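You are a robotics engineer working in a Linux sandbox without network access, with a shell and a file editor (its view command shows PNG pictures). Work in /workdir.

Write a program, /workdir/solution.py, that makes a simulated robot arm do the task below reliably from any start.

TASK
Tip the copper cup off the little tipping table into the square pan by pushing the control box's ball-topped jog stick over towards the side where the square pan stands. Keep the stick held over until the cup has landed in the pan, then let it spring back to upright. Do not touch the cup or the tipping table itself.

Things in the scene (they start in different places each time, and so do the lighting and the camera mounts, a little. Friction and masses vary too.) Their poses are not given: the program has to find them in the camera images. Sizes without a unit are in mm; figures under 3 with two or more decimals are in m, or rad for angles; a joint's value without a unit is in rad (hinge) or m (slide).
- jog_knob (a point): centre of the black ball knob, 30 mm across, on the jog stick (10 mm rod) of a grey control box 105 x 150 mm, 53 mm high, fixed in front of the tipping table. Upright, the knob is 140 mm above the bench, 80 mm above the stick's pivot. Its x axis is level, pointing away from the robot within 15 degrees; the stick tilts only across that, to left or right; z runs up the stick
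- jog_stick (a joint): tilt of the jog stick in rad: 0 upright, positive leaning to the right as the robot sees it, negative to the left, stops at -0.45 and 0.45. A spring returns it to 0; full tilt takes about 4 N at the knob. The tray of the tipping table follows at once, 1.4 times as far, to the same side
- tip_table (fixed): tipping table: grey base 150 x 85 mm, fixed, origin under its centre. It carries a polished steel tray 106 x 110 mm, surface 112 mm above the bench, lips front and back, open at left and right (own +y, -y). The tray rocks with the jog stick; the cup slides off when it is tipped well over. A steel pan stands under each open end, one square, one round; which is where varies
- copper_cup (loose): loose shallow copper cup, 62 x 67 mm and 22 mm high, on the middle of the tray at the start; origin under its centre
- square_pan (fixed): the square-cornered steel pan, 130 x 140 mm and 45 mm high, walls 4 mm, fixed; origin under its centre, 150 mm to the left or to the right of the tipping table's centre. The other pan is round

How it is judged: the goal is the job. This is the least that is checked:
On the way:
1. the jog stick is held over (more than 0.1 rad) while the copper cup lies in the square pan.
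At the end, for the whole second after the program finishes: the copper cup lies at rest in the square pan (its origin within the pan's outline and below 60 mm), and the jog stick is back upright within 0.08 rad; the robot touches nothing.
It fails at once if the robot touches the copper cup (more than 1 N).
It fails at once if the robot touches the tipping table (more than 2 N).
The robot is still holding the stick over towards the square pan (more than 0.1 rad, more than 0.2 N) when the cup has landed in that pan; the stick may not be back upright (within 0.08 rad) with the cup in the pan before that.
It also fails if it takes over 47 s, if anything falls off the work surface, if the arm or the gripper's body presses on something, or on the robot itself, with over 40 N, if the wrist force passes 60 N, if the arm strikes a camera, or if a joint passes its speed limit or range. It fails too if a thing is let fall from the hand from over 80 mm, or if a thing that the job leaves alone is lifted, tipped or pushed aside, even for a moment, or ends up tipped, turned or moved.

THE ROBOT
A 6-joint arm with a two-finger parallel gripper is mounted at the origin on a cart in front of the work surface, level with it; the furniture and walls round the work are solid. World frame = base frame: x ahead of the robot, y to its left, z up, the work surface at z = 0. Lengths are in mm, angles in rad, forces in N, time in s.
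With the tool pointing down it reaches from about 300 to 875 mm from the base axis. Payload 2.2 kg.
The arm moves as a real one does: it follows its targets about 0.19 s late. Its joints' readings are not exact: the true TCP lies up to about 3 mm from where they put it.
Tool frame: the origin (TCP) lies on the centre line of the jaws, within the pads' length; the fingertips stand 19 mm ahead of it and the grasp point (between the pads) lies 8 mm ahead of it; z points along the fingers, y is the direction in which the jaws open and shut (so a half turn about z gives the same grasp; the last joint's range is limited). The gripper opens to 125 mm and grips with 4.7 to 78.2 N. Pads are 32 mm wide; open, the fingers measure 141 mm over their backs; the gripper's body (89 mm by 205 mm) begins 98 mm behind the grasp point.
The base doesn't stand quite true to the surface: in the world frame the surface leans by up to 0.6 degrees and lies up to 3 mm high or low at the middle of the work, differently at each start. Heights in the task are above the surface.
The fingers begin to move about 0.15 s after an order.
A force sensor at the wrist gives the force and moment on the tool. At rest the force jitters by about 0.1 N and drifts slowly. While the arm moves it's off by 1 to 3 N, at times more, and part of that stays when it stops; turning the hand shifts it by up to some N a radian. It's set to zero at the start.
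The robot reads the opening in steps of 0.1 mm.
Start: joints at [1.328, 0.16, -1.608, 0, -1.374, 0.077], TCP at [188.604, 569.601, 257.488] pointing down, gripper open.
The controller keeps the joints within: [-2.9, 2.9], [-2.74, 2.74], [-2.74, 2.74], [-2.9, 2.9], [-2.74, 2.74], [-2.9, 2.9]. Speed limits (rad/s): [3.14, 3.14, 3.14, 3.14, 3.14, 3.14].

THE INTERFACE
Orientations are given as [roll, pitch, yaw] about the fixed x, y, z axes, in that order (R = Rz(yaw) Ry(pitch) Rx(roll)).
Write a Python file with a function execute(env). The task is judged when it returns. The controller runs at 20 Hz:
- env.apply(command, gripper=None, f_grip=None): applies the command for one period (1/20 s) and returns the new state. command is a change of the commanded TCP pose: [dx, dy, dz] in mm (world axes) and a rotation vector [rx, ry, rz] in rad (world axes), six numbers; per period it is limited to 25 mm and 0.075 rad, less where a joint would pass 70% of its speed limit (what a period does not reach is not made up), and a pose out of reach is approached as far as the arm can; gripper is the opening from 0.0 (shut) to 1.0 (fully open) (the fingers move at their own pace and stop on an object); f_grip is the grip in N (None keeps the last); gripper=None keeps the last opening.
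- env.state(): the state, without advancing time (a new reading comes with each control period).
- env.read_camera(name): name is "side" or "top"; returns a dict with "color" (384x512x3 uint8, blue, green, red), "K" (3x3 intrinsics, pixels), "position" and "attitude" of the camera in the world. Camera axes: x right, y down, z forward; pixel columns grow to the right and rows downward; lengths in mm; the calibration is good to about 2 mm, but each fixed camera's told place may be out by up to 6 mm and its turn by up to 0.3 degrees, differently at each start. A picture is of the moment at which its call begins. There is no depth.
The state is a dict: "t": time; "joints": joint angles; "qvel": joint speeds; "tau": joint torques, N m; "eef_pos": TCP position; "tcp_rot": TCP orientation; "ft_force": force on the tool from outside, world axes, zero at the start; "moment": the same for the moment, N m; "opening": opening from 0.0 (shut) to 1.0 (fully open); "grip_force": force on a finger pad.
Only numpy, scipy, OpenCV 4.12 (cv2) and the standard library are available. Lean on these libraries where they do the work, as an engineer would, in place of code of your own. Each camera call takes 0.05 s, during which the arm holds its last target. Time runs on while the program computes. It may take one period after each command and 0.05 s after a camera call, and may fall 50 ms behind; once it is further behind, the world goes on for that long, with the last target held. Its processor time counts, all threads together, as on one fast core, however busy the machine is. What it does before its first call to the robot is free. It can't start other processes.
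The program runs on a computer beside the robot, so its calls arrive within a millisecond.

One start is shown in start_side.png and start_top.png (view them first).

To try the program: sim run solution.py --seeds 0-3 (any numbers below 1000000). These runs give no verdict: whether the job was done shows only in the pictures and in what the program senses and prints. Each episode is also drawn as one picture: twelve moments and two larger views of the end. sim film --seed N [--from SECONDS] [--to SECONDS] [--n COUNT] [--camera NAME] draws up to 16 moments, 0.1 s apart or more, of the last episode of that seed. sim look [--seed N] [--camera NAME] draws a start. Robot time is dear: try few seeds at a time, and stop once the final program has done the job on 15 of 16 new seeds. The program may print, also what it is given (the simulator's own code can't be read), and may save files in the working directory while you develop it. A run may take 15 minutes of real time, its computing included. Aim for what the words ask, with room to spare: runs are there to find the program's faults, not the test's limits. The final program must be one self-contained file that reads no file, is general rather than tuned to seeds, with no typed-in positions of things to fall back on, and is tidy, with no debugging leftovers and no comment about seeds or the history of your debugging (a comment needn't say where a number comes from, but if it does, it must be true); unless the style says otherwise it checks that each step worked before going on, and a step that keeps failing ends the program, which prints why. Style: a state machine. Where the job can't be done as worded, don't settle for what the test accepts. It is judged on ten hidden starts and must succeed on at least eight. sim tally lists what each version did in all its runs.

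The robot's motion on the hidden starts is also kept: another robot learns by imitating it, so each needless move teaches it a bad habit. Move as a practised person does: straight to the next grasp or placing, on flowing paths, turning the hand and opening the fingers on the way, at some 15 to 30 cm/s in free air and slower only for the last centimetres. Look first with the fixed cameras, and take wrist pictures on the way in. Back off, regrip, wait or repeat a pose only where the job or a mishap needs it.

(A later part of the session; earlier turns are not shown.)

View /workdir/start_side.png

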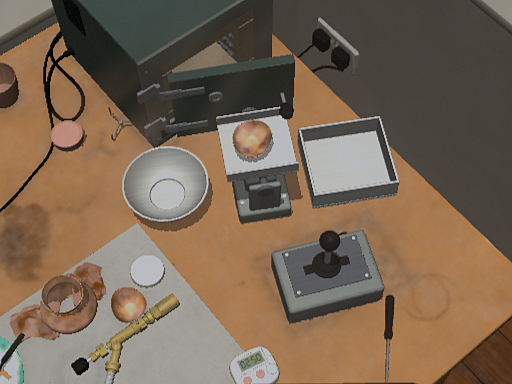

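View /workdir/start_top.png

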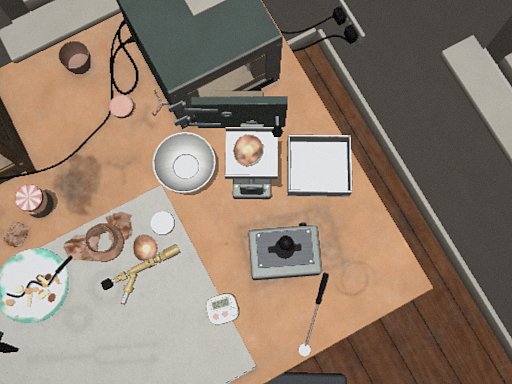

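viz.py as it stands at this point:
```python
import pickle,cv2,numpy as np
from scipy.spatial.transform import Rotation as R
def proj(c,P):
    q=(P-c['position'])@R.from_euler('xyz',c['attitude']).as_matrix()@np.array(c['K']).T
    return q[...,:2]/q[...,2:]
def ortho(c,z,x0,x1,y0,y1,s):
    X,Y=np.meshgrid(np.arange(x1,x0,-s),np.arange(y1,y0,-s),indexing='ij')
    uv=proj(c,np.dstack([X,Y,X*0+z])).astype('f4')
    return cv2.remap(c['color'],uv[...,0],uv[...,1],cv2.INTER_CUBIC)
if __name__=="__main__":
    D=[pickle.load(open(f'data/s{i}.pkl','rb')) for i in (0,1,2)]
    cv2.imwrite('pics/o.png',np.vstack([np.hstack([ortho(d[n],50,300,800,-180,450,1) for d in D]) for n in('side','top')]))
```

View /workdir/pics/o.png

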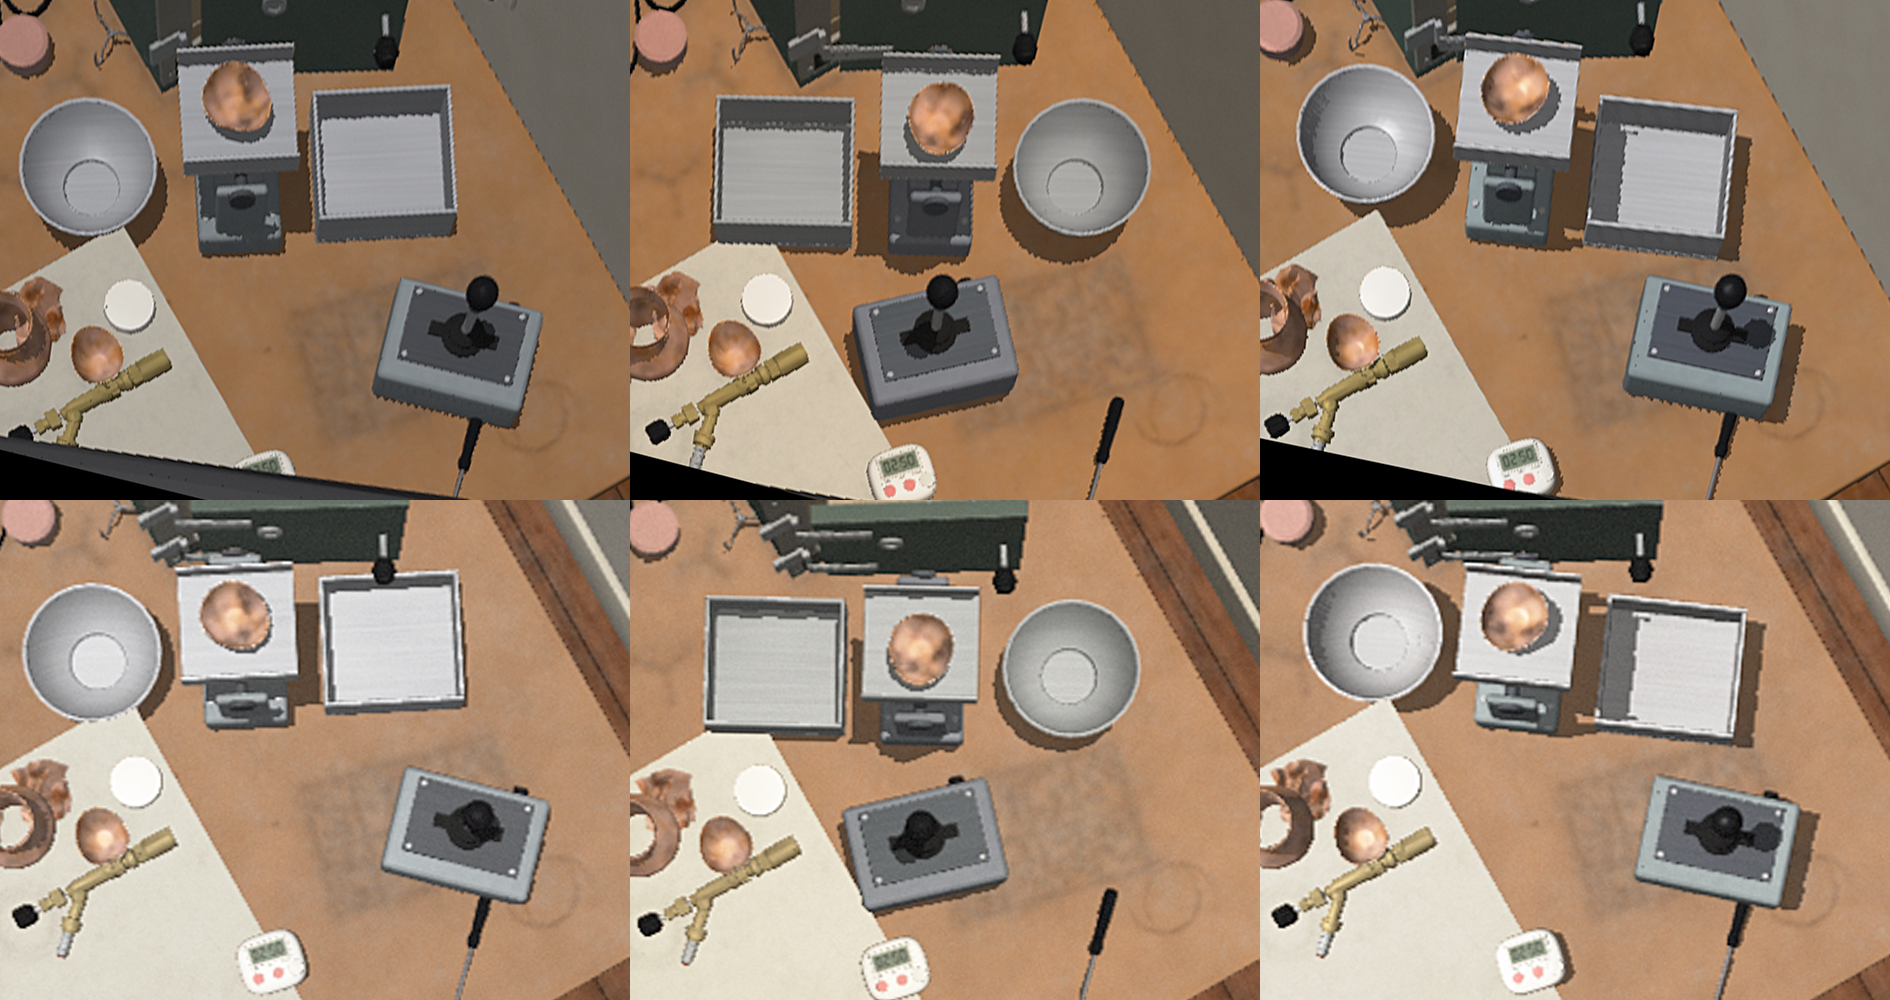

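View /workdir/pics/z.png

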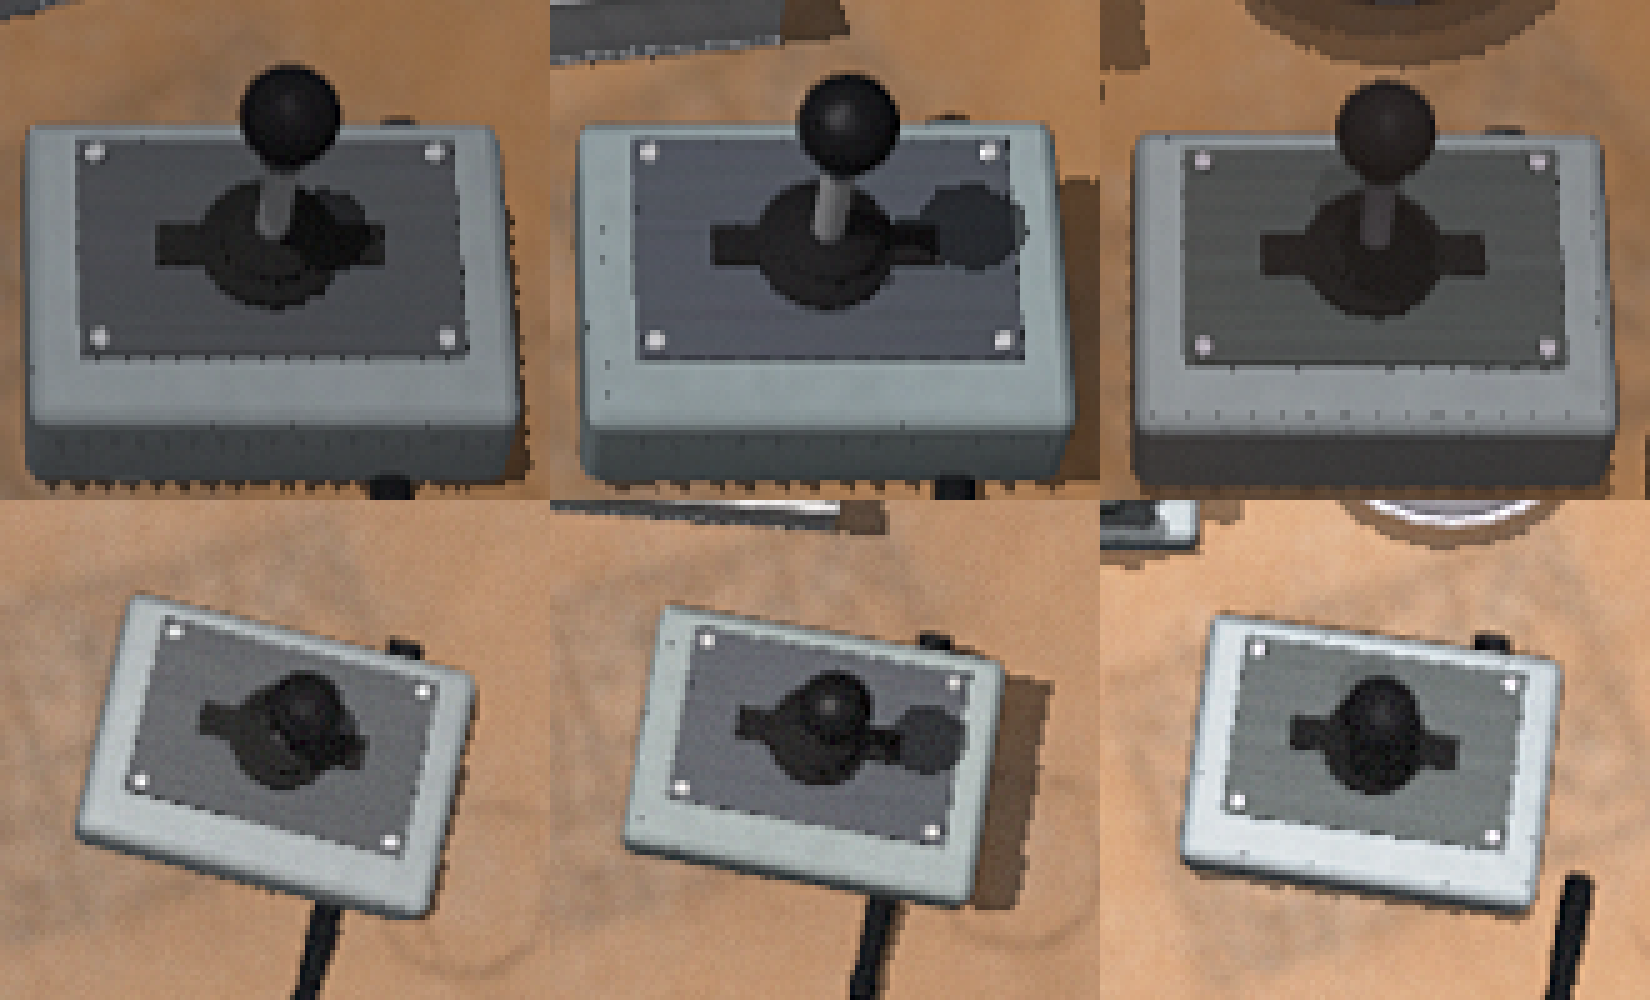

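```bash
cd /workdir; cat > meas.py <<'E'
from viz import *
out=[];W=[]
for i in range(6):
    d=pickle.load(open(f'data/s{i}.pkl','rb'))
    for n in ('side','top'):
        o=ortho(d[n],53,380,560,-120,260,.5); g=cv2.cvtColor(o,6).astype('f4')
        b=cv2.blur(g,(80,80)); r,c=np.unravel_index(b.argmin(),b.shape)
        t=cv2.GaussianBlur(g,(0,0),3)
        k=np.zeros((25,25),'u1');cv2.circle(k,(12,12),9,1,1)
        t=t-cv2.dilate(t,k)
        pk=np.argwhere((t==cv2.dilate(t,np.ones((21,21))))&(t>3))
        pk=[p for p in pk if 100<np.hypot(*(p-(r,c)))<150]
        pk=np.array(sorted(pk,key=lambda p:-t[tuple(p)])[:4],'f4')
        xy=np.array([560,260])-pk*.5
        rect=cv2.minAreaRect(xy.astype('f4')); print(i,n,len(pk),np.round(rect[0],1),np.round(rect[1],1),round((rect[2]+45)%90-45,1))
        a=np.radians((rect[2]+45)%90-45)
        U,V=np.meshgrid(np.arange(80,-80,-.25),np.arange(100,-100,-.25),indexing='ij')
        P=np.dstack([rect[0][0]+U*np.cos(a)-V*np.sin(a),rect[0][1]+U*np.sin(a)+V*np.cos(a),U*0+53])
        uv=proj(d[n],P).astype('f4')
        if n=='top' and len(pk)==4: out.append(cv2.remap(d[n]['color'],uv[...,0],uv[...,1],2))
        f=d[n]['color'].astype('f4'); W.append(np.clip((f[...,2]-f[...,0])/(f[...,2]+10)*400,0,255))
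cv2.imwrite('pics/z.png',np.mean(out,0))
cv2.imwrite('pics/o.png',np.vstack([np.hstack(W[k:k+4]) for k in (0,4,8)]))
E
python3 meas.py
```

View /workdir/pics/z.png

View /workdir/pics/o.png

```text
0 side 4 [464.3 -12.3] [106.   63.8] -14.0
0 top 4 [472.7 -17.4] [106.7  64.5] -14.1
1 side 4 [468.  145.2] [ 64.2 107. ] 12.7
1 top 4 [463.2 156.6] [ 64.6 106.1] 12.8
2 side 4 [468.7  -1.2] [105.9  64.2] -11.8
2 top 4 [466.5  -8.5] [107.   64.4] -11.9
3 side 4 [459.5 -26.3] [ 65.  106.1] 2.2
3 top 4 [457.7 -28.5] [ 64.6 106.1] 2.7
4 side 4 [475.1  41.3] [106.8  63.8] -11.7
4 top 4 [469.8  42.9] [106.3  63.9] -11.9
5 side 4 [473.3 113.5] [106.6  64.4] -6.2
5 top 4 [471.5 112.8] [106.2  63.9] -6.3
[ WARN:0@0.902] global loadsave.cpp:1063 imwrite_ Unsupported depth image for selected encoder is fallbacked to CV_8U.
```

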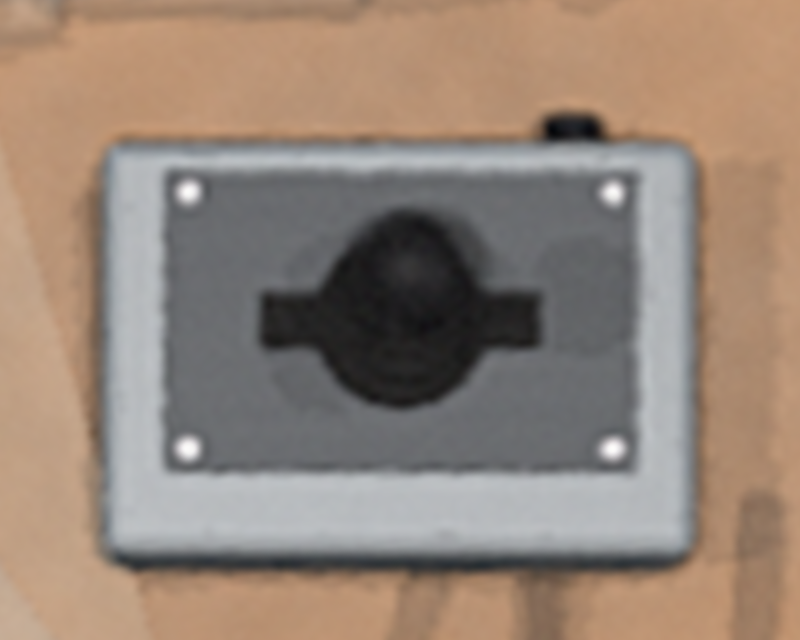

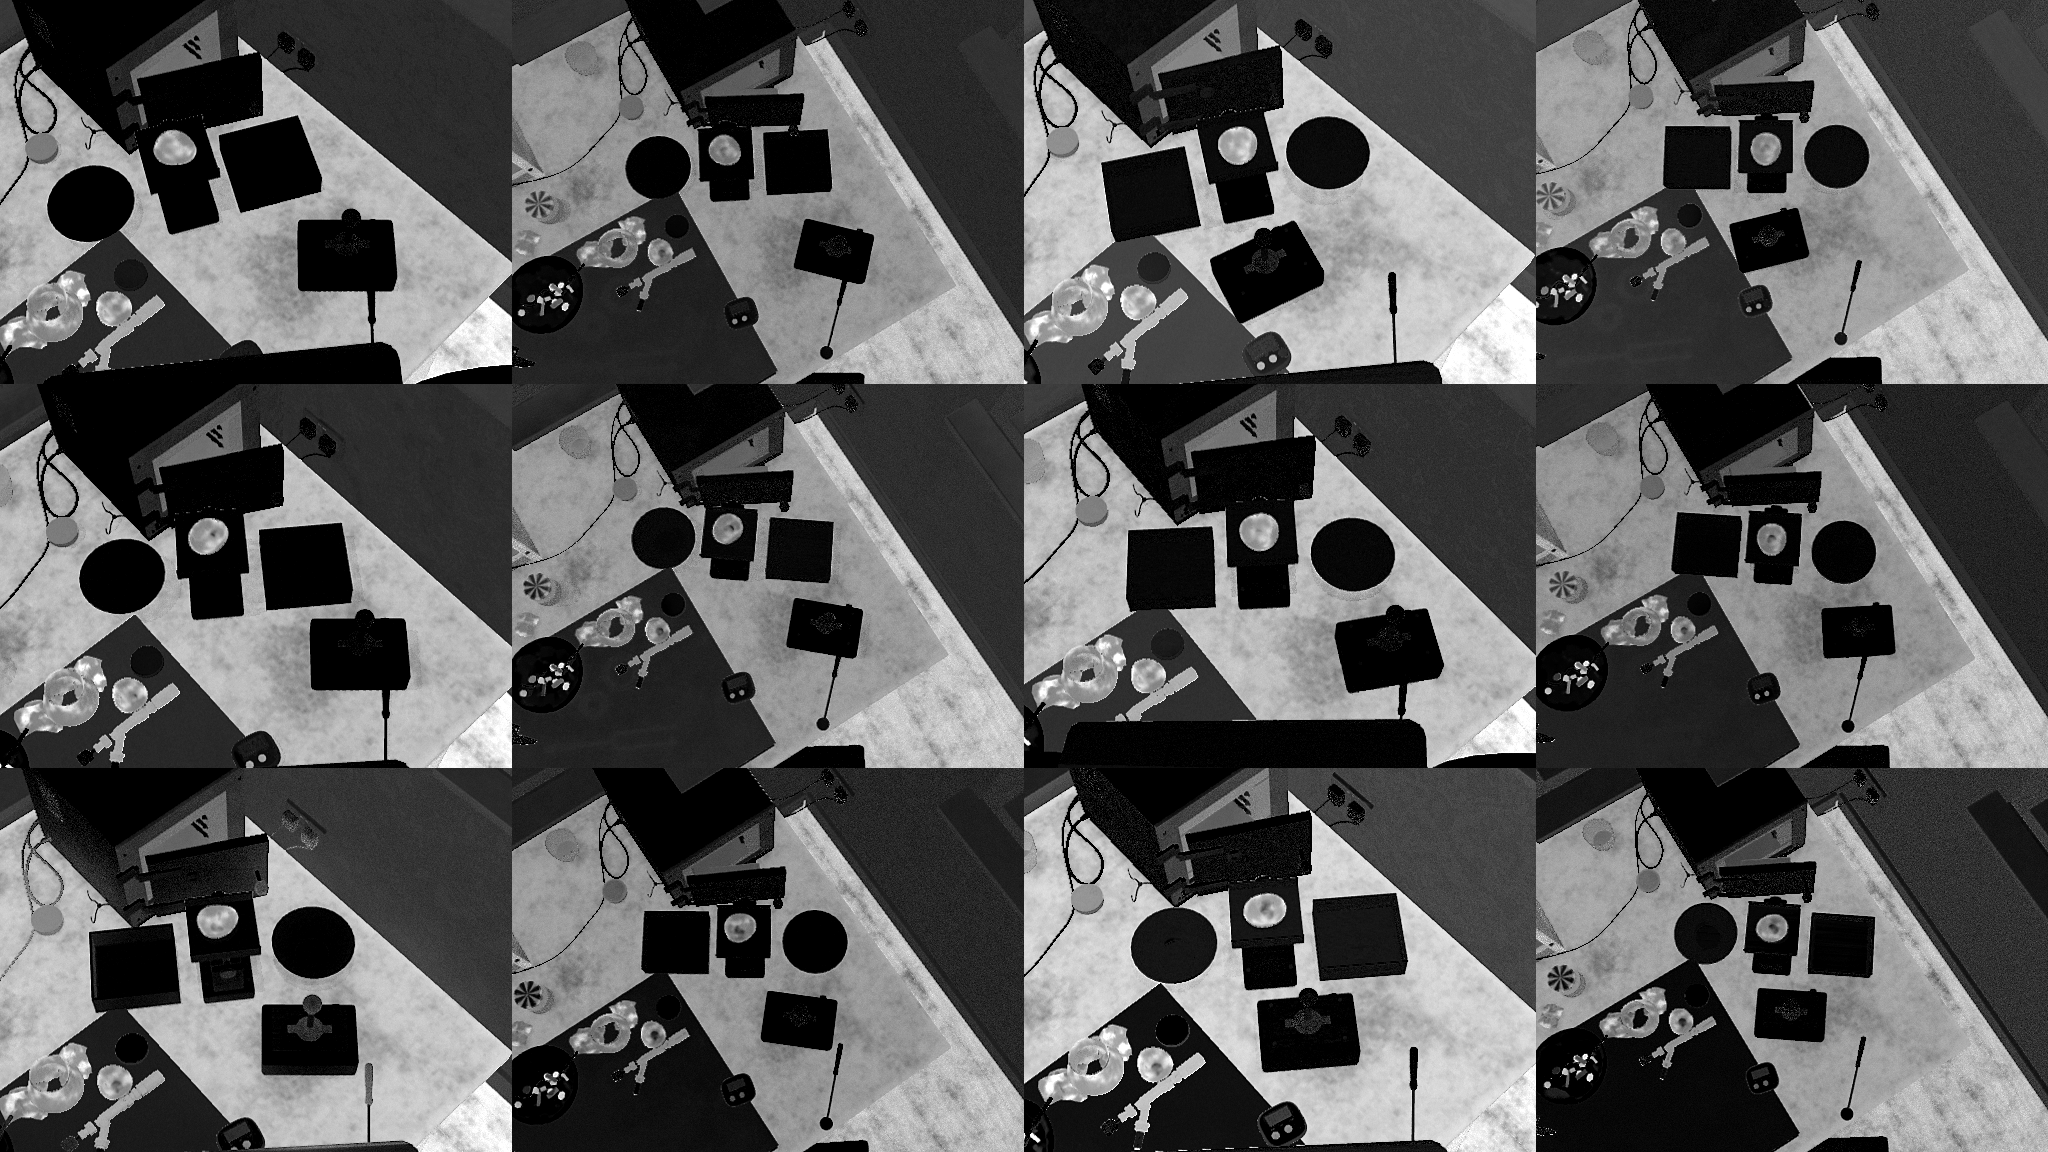

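```bash
cd /workdir; cat > solution.py <<'E'
"""Tip the copper cup into the square pan by holding the jog stick over.

States: LOOK -> REACH -> PUSH -> HOLD -> RELEASE -> CHECK.
The fixed cameras find the control box and the pans. The back of the shut
fingers pushes the knob, and the cameras tell when the cup has landed.
Units: mm, rad, N, s.
"""
from collections import namedtuple

import cv2
import numpy as np
from scipy.interpolate import BPoly
from scipy.spatial.transform import Rotation, Slerp

# Scene
LID_Z = 53.0
PIVOT_Z = 60.0
STICK_LENGTH = 80.0
KNOB_RADIUS = 15.0
FULL_THROW = STICK_LENGTH * np.sin(0.45)
PAN_HALF = np.array([65.0, 70.0])
ROUND_PAN_RADIUS = 68.0
PAN_OFFSET = 150.0
PAN_RIM_Z = 45.0
CUP_ON_TRAY_Z = 128.0
CUP_IN_PAN_Z = 20.0
CUP_AREA = np.pi * 31.0 * 33.5
LEFT, RIGHT = 1, -1

# Vision
CAMERAS = ("top", "side")
REACH_CENTRE = np.array([550.0, 0.0])
REACH_HALF = np.array([400.0, 600.0])
WARM_LEVEL = 0.22
MIN_LID_SCORE = 0.6
MIN_PANS_SCORE = 0.6
MAX_DISAGREEMENT = 30.0

# Motion
PERIOD = 0.05
HAND_LEAN = 0.3
FINGER_THICKNESS = 8.0
TOUCH_AHEAD = 5.0
STANDOFF = 18.0

Match = namedtuple("Match", "score xy yaw")


class Failure(Exception):
    """A step could not be done; the message says why."""


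# ------------------------------------------------------------------ vision

def turn(yaw):
    """Plane rotation; its columns are the turned x and y axes."""
    return Rotation.from_euler("z", yaw).as_matrix()[:2, :2]


def grid(half, step):
    """x (rows) and y (columns) of a grid with a cell centred on zero."""
    nx, ny = (int(h / step) for h in half)
    return np.mgrid[-nx:nx + 1, -ny:ny + 1] * float(step)


def lid_pattern(step):
    """Brightness of the control box's lid, centred on the stick."""
    x, y = grid((42, 72), step)
    pattern = np.full(x.shape, 1.0, np.float32)
    pattern[(abs(x) < 37.5) & (abs(y) < 58.5)] = 0.55           # plate
    pattern[np.hypot(abs(x) - 32, abs(y) - 53) < 3.2] = 1.4     # screws
    pattern[(abs(x) < 7) & (abs(y) < 35)] = 0.2                 # slot
    pattern[np.hypot(x, y) < 21] = 0.2                          # boot
    return pattern


def pans_pattern(step, side):
    """Weights along both pans' rims: positive outside, negative inside."""
    x, y = grid(PAN_HALF + (16, PAN_OFFSET + 16), step)
    square = np.maximum(abs(x) - PAN_HALF[0], abs(y - side * PAN_OFFSET) - PAN_HALF[1])
    circle = np.hypot(x, y + side * PAN_OFFSET) - ROUND_PAN_RADIUS
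    distance = np.minimum(square, circle)
    inside = (distance < -2) & (distance > -16)
    outside = (distance > 2) & (distance < 16) & (abs(y) > PAN_OFFSET - PAN_HALF[1])
    return (outside / outside.sum() - inside / inside.sum()).astype(np.float32)


class View:
    """One camera picture, which can be resampled onto level planes."""

    def __init__(self, shot):
        self.color = shot["color"]
        rotation = Rotation.from_euler("xyz", shot["attitude"]).as_matrix()
        self.to_pixels = np.asarray(shot["K"]) @ rotation.T
        self.position = np.asarray(shot["position"])
        self.grey = cv2.cvtColor(self.color, cv2.COLOR_BGR2GRAY).astype(np.float32)
        blue, _, red = cv2.split(self.color.astype(np.float32))
        # Copper and the bench top are warm in colour; steel is not.
        self.warm = (red - blue > WARM_LEVEL * (red + 30)).astype(np.float32)

    def plan(self, layer, centre, z, yaw, half, step):
        """The layer on the plane at height z, laid out as grid(half, step)."""
        count = (np.asarray(half) / step).astype(int)
        axes = turn(yaw) * step
        to_ray = np.zeros((3, 3))
        to_ray[:2, :2] = axes[:, ::-1]
        to_ray[:, 2] = np.append(centre - axes @ count, z) - self.position
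        rows, columns = (2 * count + 1).tolist()
        return cv2.warpPerspective(layer, self.to_pixels @ to_ray, (columns, rows),
                                   flags=cv2.INTER_LINEAR | cv2.WARP_INVERSE_MAP)

    def locate(self, layer, pattern_at, z, method):
        """Best place and yaw of a pattern lying at height z, coarse then fine."""
        def search(pattern, centre, half, yaws, step):
            matches = []
            for yaw in yaws:
                scores = cv2.matchTemplate(self.plan(layer, centre, z, yaw, half, step), pattern, method)
                _, score, _, (column, row) = cv2.minMaxLoc(scores)
                shift = ((row, column) - (np.array(scores.shape) - 1) / 2) * step
                matches.append(Match(score, centre + turn(yaw) @ shift, yaw))
            return max(matches, key=lambda match: match.score)

        rough = search(pattern_at(5), REACH_CENTRE, REACH_HALF, np.linspace(-0.5, 0.5, 11), 5)
        pattern = pattern_at(1.5)
        half = np.array(pattern.shape) * 1.5 / 2 + 12
        return search(pattern, rough.xy, half, rough.yaw + np.linspace(-0.1, 0.1, 11), 1.5)

    def find_lid(self):
        return self.locate(self.grey, lid_pattern, LID_Z, cv2.TM_CCOEFF_NORMED)

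    def find_pans(self, side):
        """The point midway between the pans, supposing the square one is on that side."""
        return self.locate(self.warm, lambda step: pans_pattern(step, side), PAN_RIM_Z, cv2.TM_CCORR)

    def find_cup(self, centre, z, yaw, half):
        """Place of the cup within a rectangle of steel, or None."""
        copper = self.plan(self.warm, centre, z, yaw, half, 2) > 0.5
        copper = cv2.morphologyEx(copper.astype(np.uint8), cv2.MORPH_OPEN, np.ones((7, 7)),
                                  borderValue=0).astype(bool)
        if copper.sum() * 4 < 0.3 * CUP_AREA:
            return None
        return grid(half, 2)[:, copper].mean(axis=1)
E
cat > tv.py <<'E'
import pickle,glob,time
from solution import *
cv2.setNumThreads(1)
for f in sorted(glob.glob('data/s*.pkl')):
    d=pickle.load(open(f,'rb'))
    for n in CAMERAS:
        t=time.process_time()
        v=View(d[n]); l=v.find_lid(); p={s:v.find_pans(s) for s in (1,-1)}; b=max(p.values(),key=lambda m:m.score)
        print(f,n,'lid %.2f'%l.score,l.xy.round(1),np.degrees(l.yaw).round(1),'L %.2f R %.2f'%(p[1].score,p[-1].score),b.xy.round(),np.degrees(b.yaw).round(1),v.find_cup(b.xy,128,b.yaw,(45,45)),'%.3f'%(time.process_time()-t))
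E
python3 tv.py
```

```text
data/s0.pkl top lid 0.91 [472.8 -17.9] -13.8 L 0.47 R 0.80 [654. 208.] 1.1 [8.50656168 1.37532808] 0.089
data/s0.pkl side lid 0.84 [462.9 -11.3] -13.8 L 0.45 R 0.78 [644. 214.] 2.3 [7.67560976 0.71219512] 0.080
data/s1.pkl top lid 0.86 [462.  157.1] 12.6 L 0.88 R 0.49 [636. 158.] -1.1 [-5.11633987 -0.52287582] 0.080
data/s1.pkl side lid 0.75 [465.8 146.2] 12.6 L 0.83 R 0.46 [638. 148.] -1.1 [-2.62638718 -1.69173859] 0.084
data/s2.pkl top lid 0.89 [466.6  -8.6] -11.5 L 0.49 R 0.87 [651. 189.] -6.9 [10.39398085  1.98905609] 0.082
data/s2.pkl side lid 0.80 [468.   -1.7] -11.5 L 0.45 R 0.81 [654. 196.] -5.7 [8.3860523  3.07596513] 0.084
data/s3.pkl top lid 0.92 [457.4 -27.9] 2.3 L 0.87 R 0.49 [635. 147.] -4.6 [-3.22147651  3.64295302] 0.080
data/s3.pkl side lid 0.83 [458.5 -25.8] 2.3 L 0.81 R 0.46 [637. 149.] -4.6 [-2.41320293  3.4792176 ] 0.079
data/s4.pkl top lid 0.92 [470.   43.2] -12.6 L 0.88 R 0.53 [640. 147.] -4.6 [12.50333333  6.99666667] 0.080
data/s4.pkl side lid 0.85 [473.1  41.1] -11.5 L 0.80 R 0.58 [644. 146.] -4.6 [8.58562092 7.10065359] 0.080
data/s5.pkl top lid 0.90 [470.8 112. ] -6.9 L 0.52 R 0.89 [633. 144.] -6.9 [-2.47018739  1.72402044] 0.080
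data/s5.pkl side lid 0.81 [472.4 113.3] -5.7 L 0.45 R 0.79 [625. 149.] -10.3 [11.28917197  0.08152866] 0.084
```

```bash
cd /workdir; cp solution.py vision_part.py; cat > logger.py <<'E'

import pickle as _p, hashlib as _h
_execute=execute
class _Env:
    def __init__(s,e): s.e=e; s.log=[]; s.pics=[]
    def state(s): return s.e.state()
    def apply(s,c,gripper=None,f_grip=None):
        r=s.e.apply(c,gripper,f_grip); s.log.append((np.array(c),r)); return r
    def read_camera(s,n):
        t=s.e.state()['t']; r=s.e.read_camera(n); s.pics.append((t,n,r)); return r
def execute(env):
    e=_Env(env); s0=env.state()
    try: _execute(e)
    finally:
        h=_h.md5(np.asarray([p for p in e.pics if p[1]=='top'][0][2]["position"]).tobytes()).hexdigest()[:6]
        _p.dump((s0,e.log,e.pics),open(f"data/log_{h}.pkl","wb")); print("log",h)
E
cat > exp_body.py <<'E'

def execute(env):
    s=env.state(); print(s['t'],s['eef_pos'],s['tcp_rot'])
    pos=np.array(s['eef_pos']); rot=Rotation.from_euler('xyz',s['tcp_rot'])
    V=[View(env.read_camera(n)) for n in CAMERAS]
    L=[v.find_lid() for v in V]; xy=np.mean([l.xy for l in L],0); yaw=np.mean([l.yaw for l in L])
    side=max((1,-1),key=lambda k:V[0].find_pans(k).score)
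    d=np.append(side*turn(yaw)[:,1],0); up=np.array([0,0,1.])
    R=Rotation.from_euler('xyz',[np.pi,-HAND_LEAN,yaw])
    def at(u): return np.append(xy,PIVOT_Z)+d*(u-23)+up*np.sqrt(80**2-np.clip(u,0,35)**2)-R.apply([0,0,TOUCH_AHEAD])
    def go(p,r):
        nonlocal pos,rot
        st=env.apply(np.r_[p-pos,(r*rot.inv()).as_rotvec()],0.0); pos,rot=p,r; return st
    e=at(-18); B=BPoly(np.array([pos,(pos+e)/2+up*40,e+up*90-d*25,e])[:,None,:],[0,1]); S=Slerp([0,1],Rotation.concatenate([rot,R]))
    for k in range(1,61):
        u=.5-.5*np.cos(np.pi*k/60); st=go(B(u),S(u))
    def rep(u,st): print('%.2f u %.1f meas %.1f'%(st['t'],u,(st['eef_pos']-at(0))@d),(st['eef_pos']-pos).round(1),st['ft_force'].round(1))
    for k in range(8): st=go(e,R); rep(-18,st)
    f0=st['ft_force']; u=-18; print(st['joints'])
    k=0
    while u<46 and -(st['ft_force']-f0)@d<8:
        u+=2 if u<24 else .6; st=go(at(u),R); rep(u,st)
    for k in range(8):
        st=go(at(u-1.5),R); rep(u,st); env.read_camera(CAMERAS[k%2])
    for u in np.linspace(u-2,-18,16): st=go(at(u),R); rep(u,st)
    for k in range(1,14): go(e+up*5*k,R)
    for n in CAMERAS: env.read_camera(n)
E
cat vision_part.py exp_body.py logger.py > exp.py; sim run exp.py --seeds 0
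```

```text
seed 0: ran (10.1 s, 0.05 s of it while the program computed)
  peaks (forces smoothed over 0.04 s; joint_speed as a share of its limit): {'wrist_N': 7.42, 'joint_speed': 0.25}
  printed:
    0.0 [186.414527   564.58128896 248.38583665] [-3.140515    0.01632865  1.25061537]
    3.20 u -18.0 meas -23.1 [ 1.7  4.8 12.2] [ 4.1 -6.5  1.2]
    3.25 u -18.0 meas -22.8 [ 1.8  4.5 11.1] [ 4.5 -6.4  1.6]
    3.30 u -18.0 meas -22.6 [ 1.9  4.3 10.5] [ 4.4 -6.3  1.2]
    3.35 u -18.0 meas -22.6 [ 2.1  4.2 10.1] [ 4.2 -6.6  1.6]
    3.40 u -18.0 meas -22.7 [2.2 4.3 9.8] [ 4.1 -6.2  1.6]
    3.45 u -18.0 meas -22.8 [2.3 4.4 9.7] [ 4.1 -6.1  1.6]
    3.50 u -18.0 meas -23.0 [2.3 4.6 9.5] [ 4.3 -5.9  1.4]
    3.55 u -18.0 meas -23.1 [2.3 4.7 9.4] [ 4.3 -6.2  1.4]
    [ 0.2795927  -0.34060213 -2.33101247 -0.20234416 -0.88477607  0.62747317]
    3.60 u -16.0 meas -23.2 [2.7 6.7 9.3] [ 3.9 -5.9  1.2]
    3.65 u -14.0 meas -23.2 [3.2 8.7 9.3] [ 4.1 -6.   1.4]
    3.70 u -12.0 meas -23.0 [ 3.5 10.5  9.1] [ 4.3 -5.5  1.6]
    3.75 u -10.0 meas -21.9 [ 3.6 11.4  8.8] [ 4.4 -5.7  1. ]
    3.80 u -8.0 meas -20.4 [ 3.6 11.8  8.6] [ 4.6 -6.3  1.5]
    3.85 u -6.0 meas -18.7 [ 3.6 12.2  8.6] [ 4.7 -6.1  1.5]
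    3.90 u -4.0 meas -16.7 [ 3.7 12.2  8.7] [ 4.6 -6.4  0.7]
    3.95 u -2.0 meas -14.7 [ 3.7 12.2  8.8] [ 4.3 -5.6  1. ]
    4.00 u 0.0 meas -12.6 [ 3.8 12.1  8.9] [ 3.7 -5.5  1.3]
    4.05 u 2.0 meas -10.5 [ 3.8 12.   9. ] [ 4.5 -6.   1.4]
    4.10 u 4.0 meas -8.5 [ 3.8 11.9  9.2] [ 4.6 -6.4  1.4]
    4.15 u 6.0 meas -6.4 [ 3.8 11.8  9.3] [ 4.5 -6.4  1.2]
    4.20 u 8.0 meas -4.4 [ 3.8 11.8  9.5] [ 4.9 -6.5  1.9]
    4.25 u 10.0 meas -2.4 [ 3.9 11.8  9.7] [ 4.7 -6.6  1.9]
    4.30 u 12.0 meas -0.4 [ 3.9 11.8  9.9] [ 4.7 -6.3  1.6]
    4.35 u 14.0 meas 1.6 [ 3.9 11.8 10. ] [ 4.4 -6.6  0.7]
    4.40 u 16.0 meas 3.6 [ 3.9 11.8 10.2] [ 3.7 -5.8  1.4]
    4.45 u 18.0 meas 5.4 [ 4.  12.  10.4] [ 4.6 -4.8  1.7]
    4.50 u 20.0 meas 7.1 [ 4.3 12.2 10.8] [ 4.3 -4.8  2.5]
    4.55 u 22.0 meas 9.0 [ 4.5 12.3 11.2] [ 4.9 -4.   2.5]
    4.60 u 24.0 meas 11.0 [ 4.6 12.3 11.5] [ 4.8 -4.2  3.1]
    4.65 u 24.6 meas 12.9 [ 4.3 10.9 11.3] [ 4.9 -4.4  3.1]
    4.70 u 25.2 meas 14.9 [ 4.   9.6 11. ] [ 4.5 -5.   3.6]
    4.75 u 25.8 meas 16.6 [ 3.7  8.6 10.7] [ 4.6 -5.3  3.8]
    4.80 u 26.4 meas 17.8 [ 3.5  8.  10.5] [ 4.8 -4.8  2.9]
    4.85 u 27.0 meas 18.8 [ 3.3  7.6 10.3] [ 5.1 -5.   3. ]
    4.90 u 27.6 meas 19.6 [ 3.2  7.4 10.2] [ 5.3 -4.7  3.3]
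    4.95 u 28.2 meas 20.3 [ 3.1  7.3 10.2] [ 5.2 -4.3  3.1]
    5.00 u 28.8 meas 21.0 [ 3.   7.3 10.1] [ 5.2 -4.6  3.3]
    5.05 u 29.4 meas 21.6 [ 3.   7.3 10.1] [ 5.  -4.6  3.3]
    5.10 u 30.0 meas 22.3 [ 2.9  7.3 10.1] [ 4.6 -4.4  2.9]
    5.15 u 30.6 meas 22.9 [ 2.9  7.2 10. ] [ 4.2 -4.7  2.9]
    5.20 u 31.2 meas 23.5 [ 2.8  7.2 10. ] [ 4.8 -5.   3. ]
    5.25 u 31.8 meas 24.2 [ 2.7  7.2 10. ] [ 4.8 -5.3  3.5]
    5.30 u 32.4 meas 24.7 [ 2.8  7.3 10. ] [ 5.  -4.1  3.5]
    5.35 u 33.0 meas 25.2 [ 2.7  7.3 10. ] [ 5.4 -3.7  2.9]
    5.40 u 33.6 meas 25.9 [2.7 7.3 9.9] [ 4.7 -3.5  3.2]
    5.45 u 34.2 meas 26.5 [ 2.7  7.3 10. ] [ 4.5 -4.   4.2]
    5.50 u 34.8 meas 27.1 [ 2.7  7.2 10.2] [ 4.1 -4.1  3.9]
    5.55 u 35.4 meas 27.7 [ 2.7  7.2 10. ] [ 4.6 -3.6  4.6]
    5.60 u 36.0 meas 28.4 [2.8 7.2 9.8] [ 4.3 -3.7  4.2]
    5.65 u 36.6 meas 29.0 [2.8 7.2 9.5] [ 4.2 -3.5  4.3]
    5.70 u 37.2 meas 29.6 [2.8 7.2 9.4] [ 4.5 -3.7  4.3]
    5.75 u 37.8 meas 30.2 [2.8 7.2 9.3] [ 4.8 -3.8  4.3]
    5.80 u 38.4 meas 30.8 [2.8 7.2 9.2] [ 4.9 -3.4  3.9]
    5.85 u 39.0 meas 31.3 [2.8 7.2 9.2] [ 5.  -3.4  3.4]
    5.90 u 39.6 meas 31.9 [2.7 7.2 9.1] [ 5.2 -3.8  3.5]
    5.95 u 40.2 meas 32.5 [2.7 7.3 9. ] [ 6.  -3.4  2.8]
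    6.00 u 40.8 meas 33.1 [2.7 7.3 8.9] [ 6.3 -2.9  2.3]
    6.05 u 41.4 meas 33.6 [2.7 7.3 8.9] [ 6.2 -3.   1.4]
    6.10 u 42.0 meas 34.2 [2.7 7.4 8.8] [ 6.8 -2.4  0.6]
    6.15 u 42.6 meas 34.8 [2.7 7.4 8.7] [ 7.2 -2.6 -0.3]
    6.20 u 43.2 meas 35.3 [2.7 7.5 8.6] [ 7.8 -2.6 -1.2]
    6.25 u 43.8 meas 35.9 [2.7 7.5 8.5] [ 8.1 -2.5 -2.4]
    6.30 u 44.4 meas 36.5 [2.6 7.5 8.5] [ 7.4 -2.5 -2.1]
    6.35 u 45.0 meas 37.0 [2.5 7.6 8.4] [ 8.  -1.9 -2.5]
    6.40 u 45.6 meas 37.6 [2.4 7.6 8.4] [ 7.7 -1.9 -2.8]
    6.45 u 46.2 meas 38.2 [2.4 7.7 8.3] [ 7.9 -1.5 -3.2]
    6.50 u 46.2 meas 38.7 [1.9 5.7 8.2] [ 7.5 -1.6 -3. ]
    6.60 u 46.2 meas 39.3 [1.7 5.2 8.2] [ 7.6 -1.9 -2.8]
    6.70 u 46.2 meas 39.3 [1.7 5.2 8.2] [ 7.7 -1.6 -2.9]
    6.80 u 46.2 meas 39.3 [1.7 5.2 8.2] [ 7.5 -1.5 -2.8]
    6.90 u 46.2 meas 39.3 [1.7 5.2 8.2] [ 7.4 -1.6 -2.7]
    7.00 u 46.2 meas 39.3 [1.7 5.2 8.2] [ 7.5 -1.3 -2.9]
    7.10 u 46.2 meas 39.3 [1.7 5.2 8.2] [ 7.6 -1.3 -3. ]
    7.20 u 46.2 meas 39.3 [1.7 5.2 8.2] [ 7.6 -1.4 -3.1]
    7.30 u 44.2 meas 39.3 [1.5 4.7 8.2] [ 7.6 -1.4 -3. ]
    7.35 u 40.1 meas 39.3 [0.6 0.7 8.2] [ 7.8 -1.3 -2.8]
    7.40 u 35.9 meas 39.2 [-0.4 -3.3  8.2] [ 7.6 -2.6 -2.3]
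    7.45 u 31.8 meas 38.2 [-1.1 -6.3  6.9] [ 6.6 -3.2 -0.4]
    7.50 u 27.6 meas 36.4 [-1.6 -8.6  5.5] [ 4.9 -4.8  3.6]
    7.55 u 23.5 meas 33.4 [-1.9 -9.8  4.6] [ 5.7 -5.2  2.4]
    7.60 u 19.3 meas 29.6 [ -2.1 -10.1   4.2] [ 5.8 -5.2  0.2]
    7.65 u 15.2 meas 25.6 [ -2.5 -10.1   4.2] [ 4.  -6.1  0.5]
    7.70 u 11.0 meas 21.5 [ -2.7 -10.1   4.6] [ 4.  -5.6  0.4]
    7.75 u 6.9 meas 17.2 [ -2.3 -10.    5.5] [ 3.5 -6.1  1.8]
    7.80 u 2.7 meas 12.6 [-1.8 -9.7  6.5] [ 4.8 -5.5  1.7]
    7.85 u -1.4 meas 8.2 [-1.5 -9.5  7.4] [ 5.1 -6.   2. ]
    7.90 u -5.6 meas 3.9 [-1.5 -9.4  8.1] [ 4.4 -5.2  2.2]
    7.95 u -9.7 meas -0.3 [-1.4 -9.3  8.4] [ 3.9 -5.9  1.9]
    8.00 u -13.9 meas -4.5 [-1.4 -9.3  8.6] [ 3.6 -6.5  1.4]
    8.05 u -18.0 meas -8.7 [-1.5 -9.3  8.7] [ 4.2 -5.6  0.7]
    log c7a955
seed 0 drawn, picture: /workdir/pics/film_7_0.png
1 run
```

View /workdir/pics/film_7_0.png

```bash
cd /workdir; sim film --help; sim film --seed 0 --from 4.2 --to 7.2 --n 16; python3 -c "
import pickle,cv2,numpy as np
s,l,p=pickle.load(open('data/log_c7a955.pkl','rb'))
cv2.imwrite('pics/o.png',cv2.resize(np.vstack([np.hstack([p[i][2]['color'] for i in k]) for k in ((8,9),(10,11))]),None,fx=1.7,fy=1.7))"
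```

View /workdir/pics/o.png

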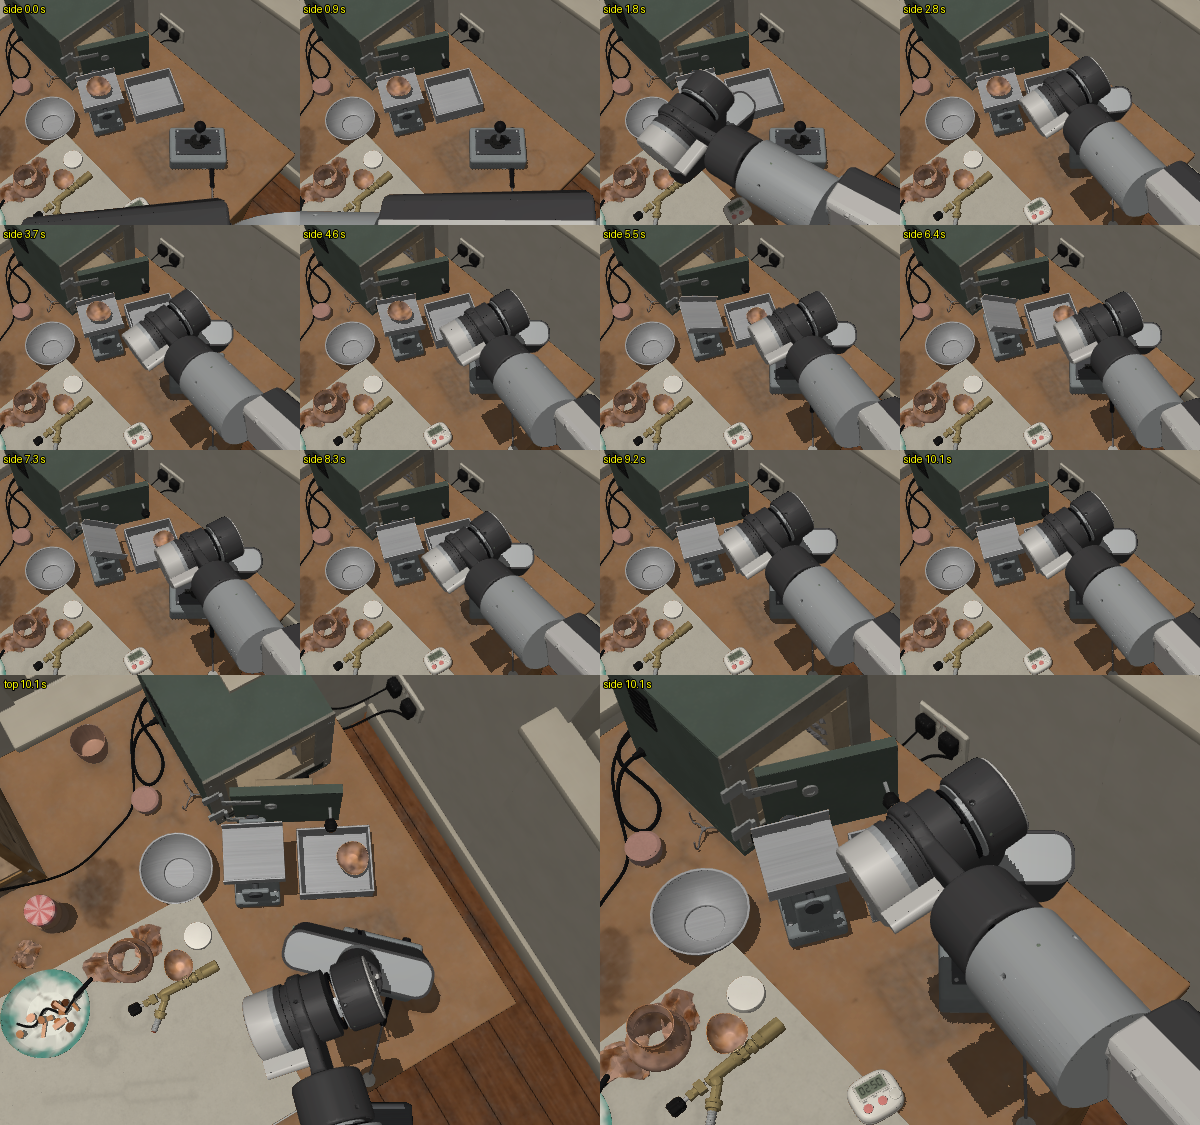

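```text
usage: sim film [-h] [--seed SEED] [--from START] [--to STOP] [--n N]
                [--camera CAMERA]

options:
  -h, --help       show this help message and exit
  --seed SEED
  --from START
  --to STOP
  --n N
  --camera CAMERA
picture: /workdir/pics/part_0_0.png
```

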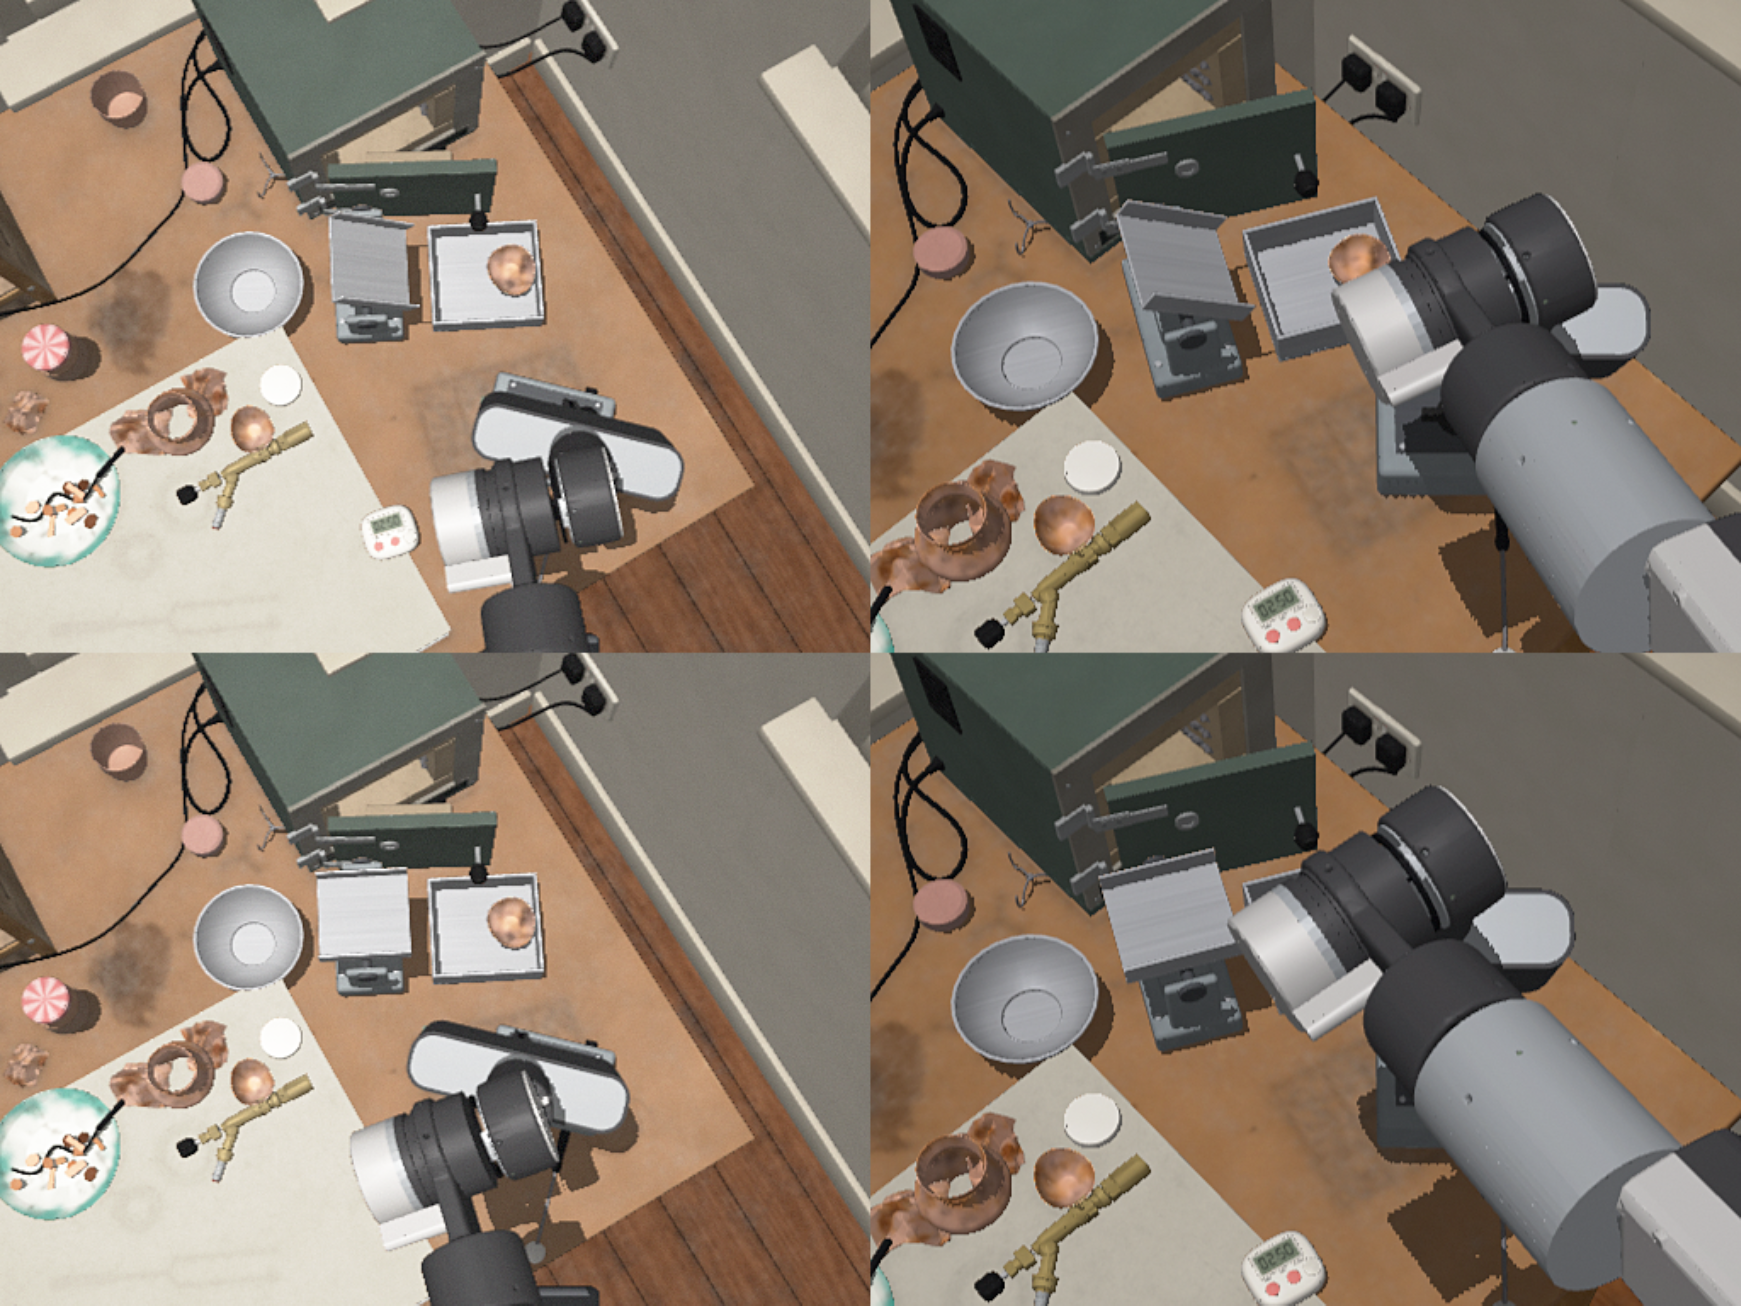

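View /workdir/pics/part_0_0.png

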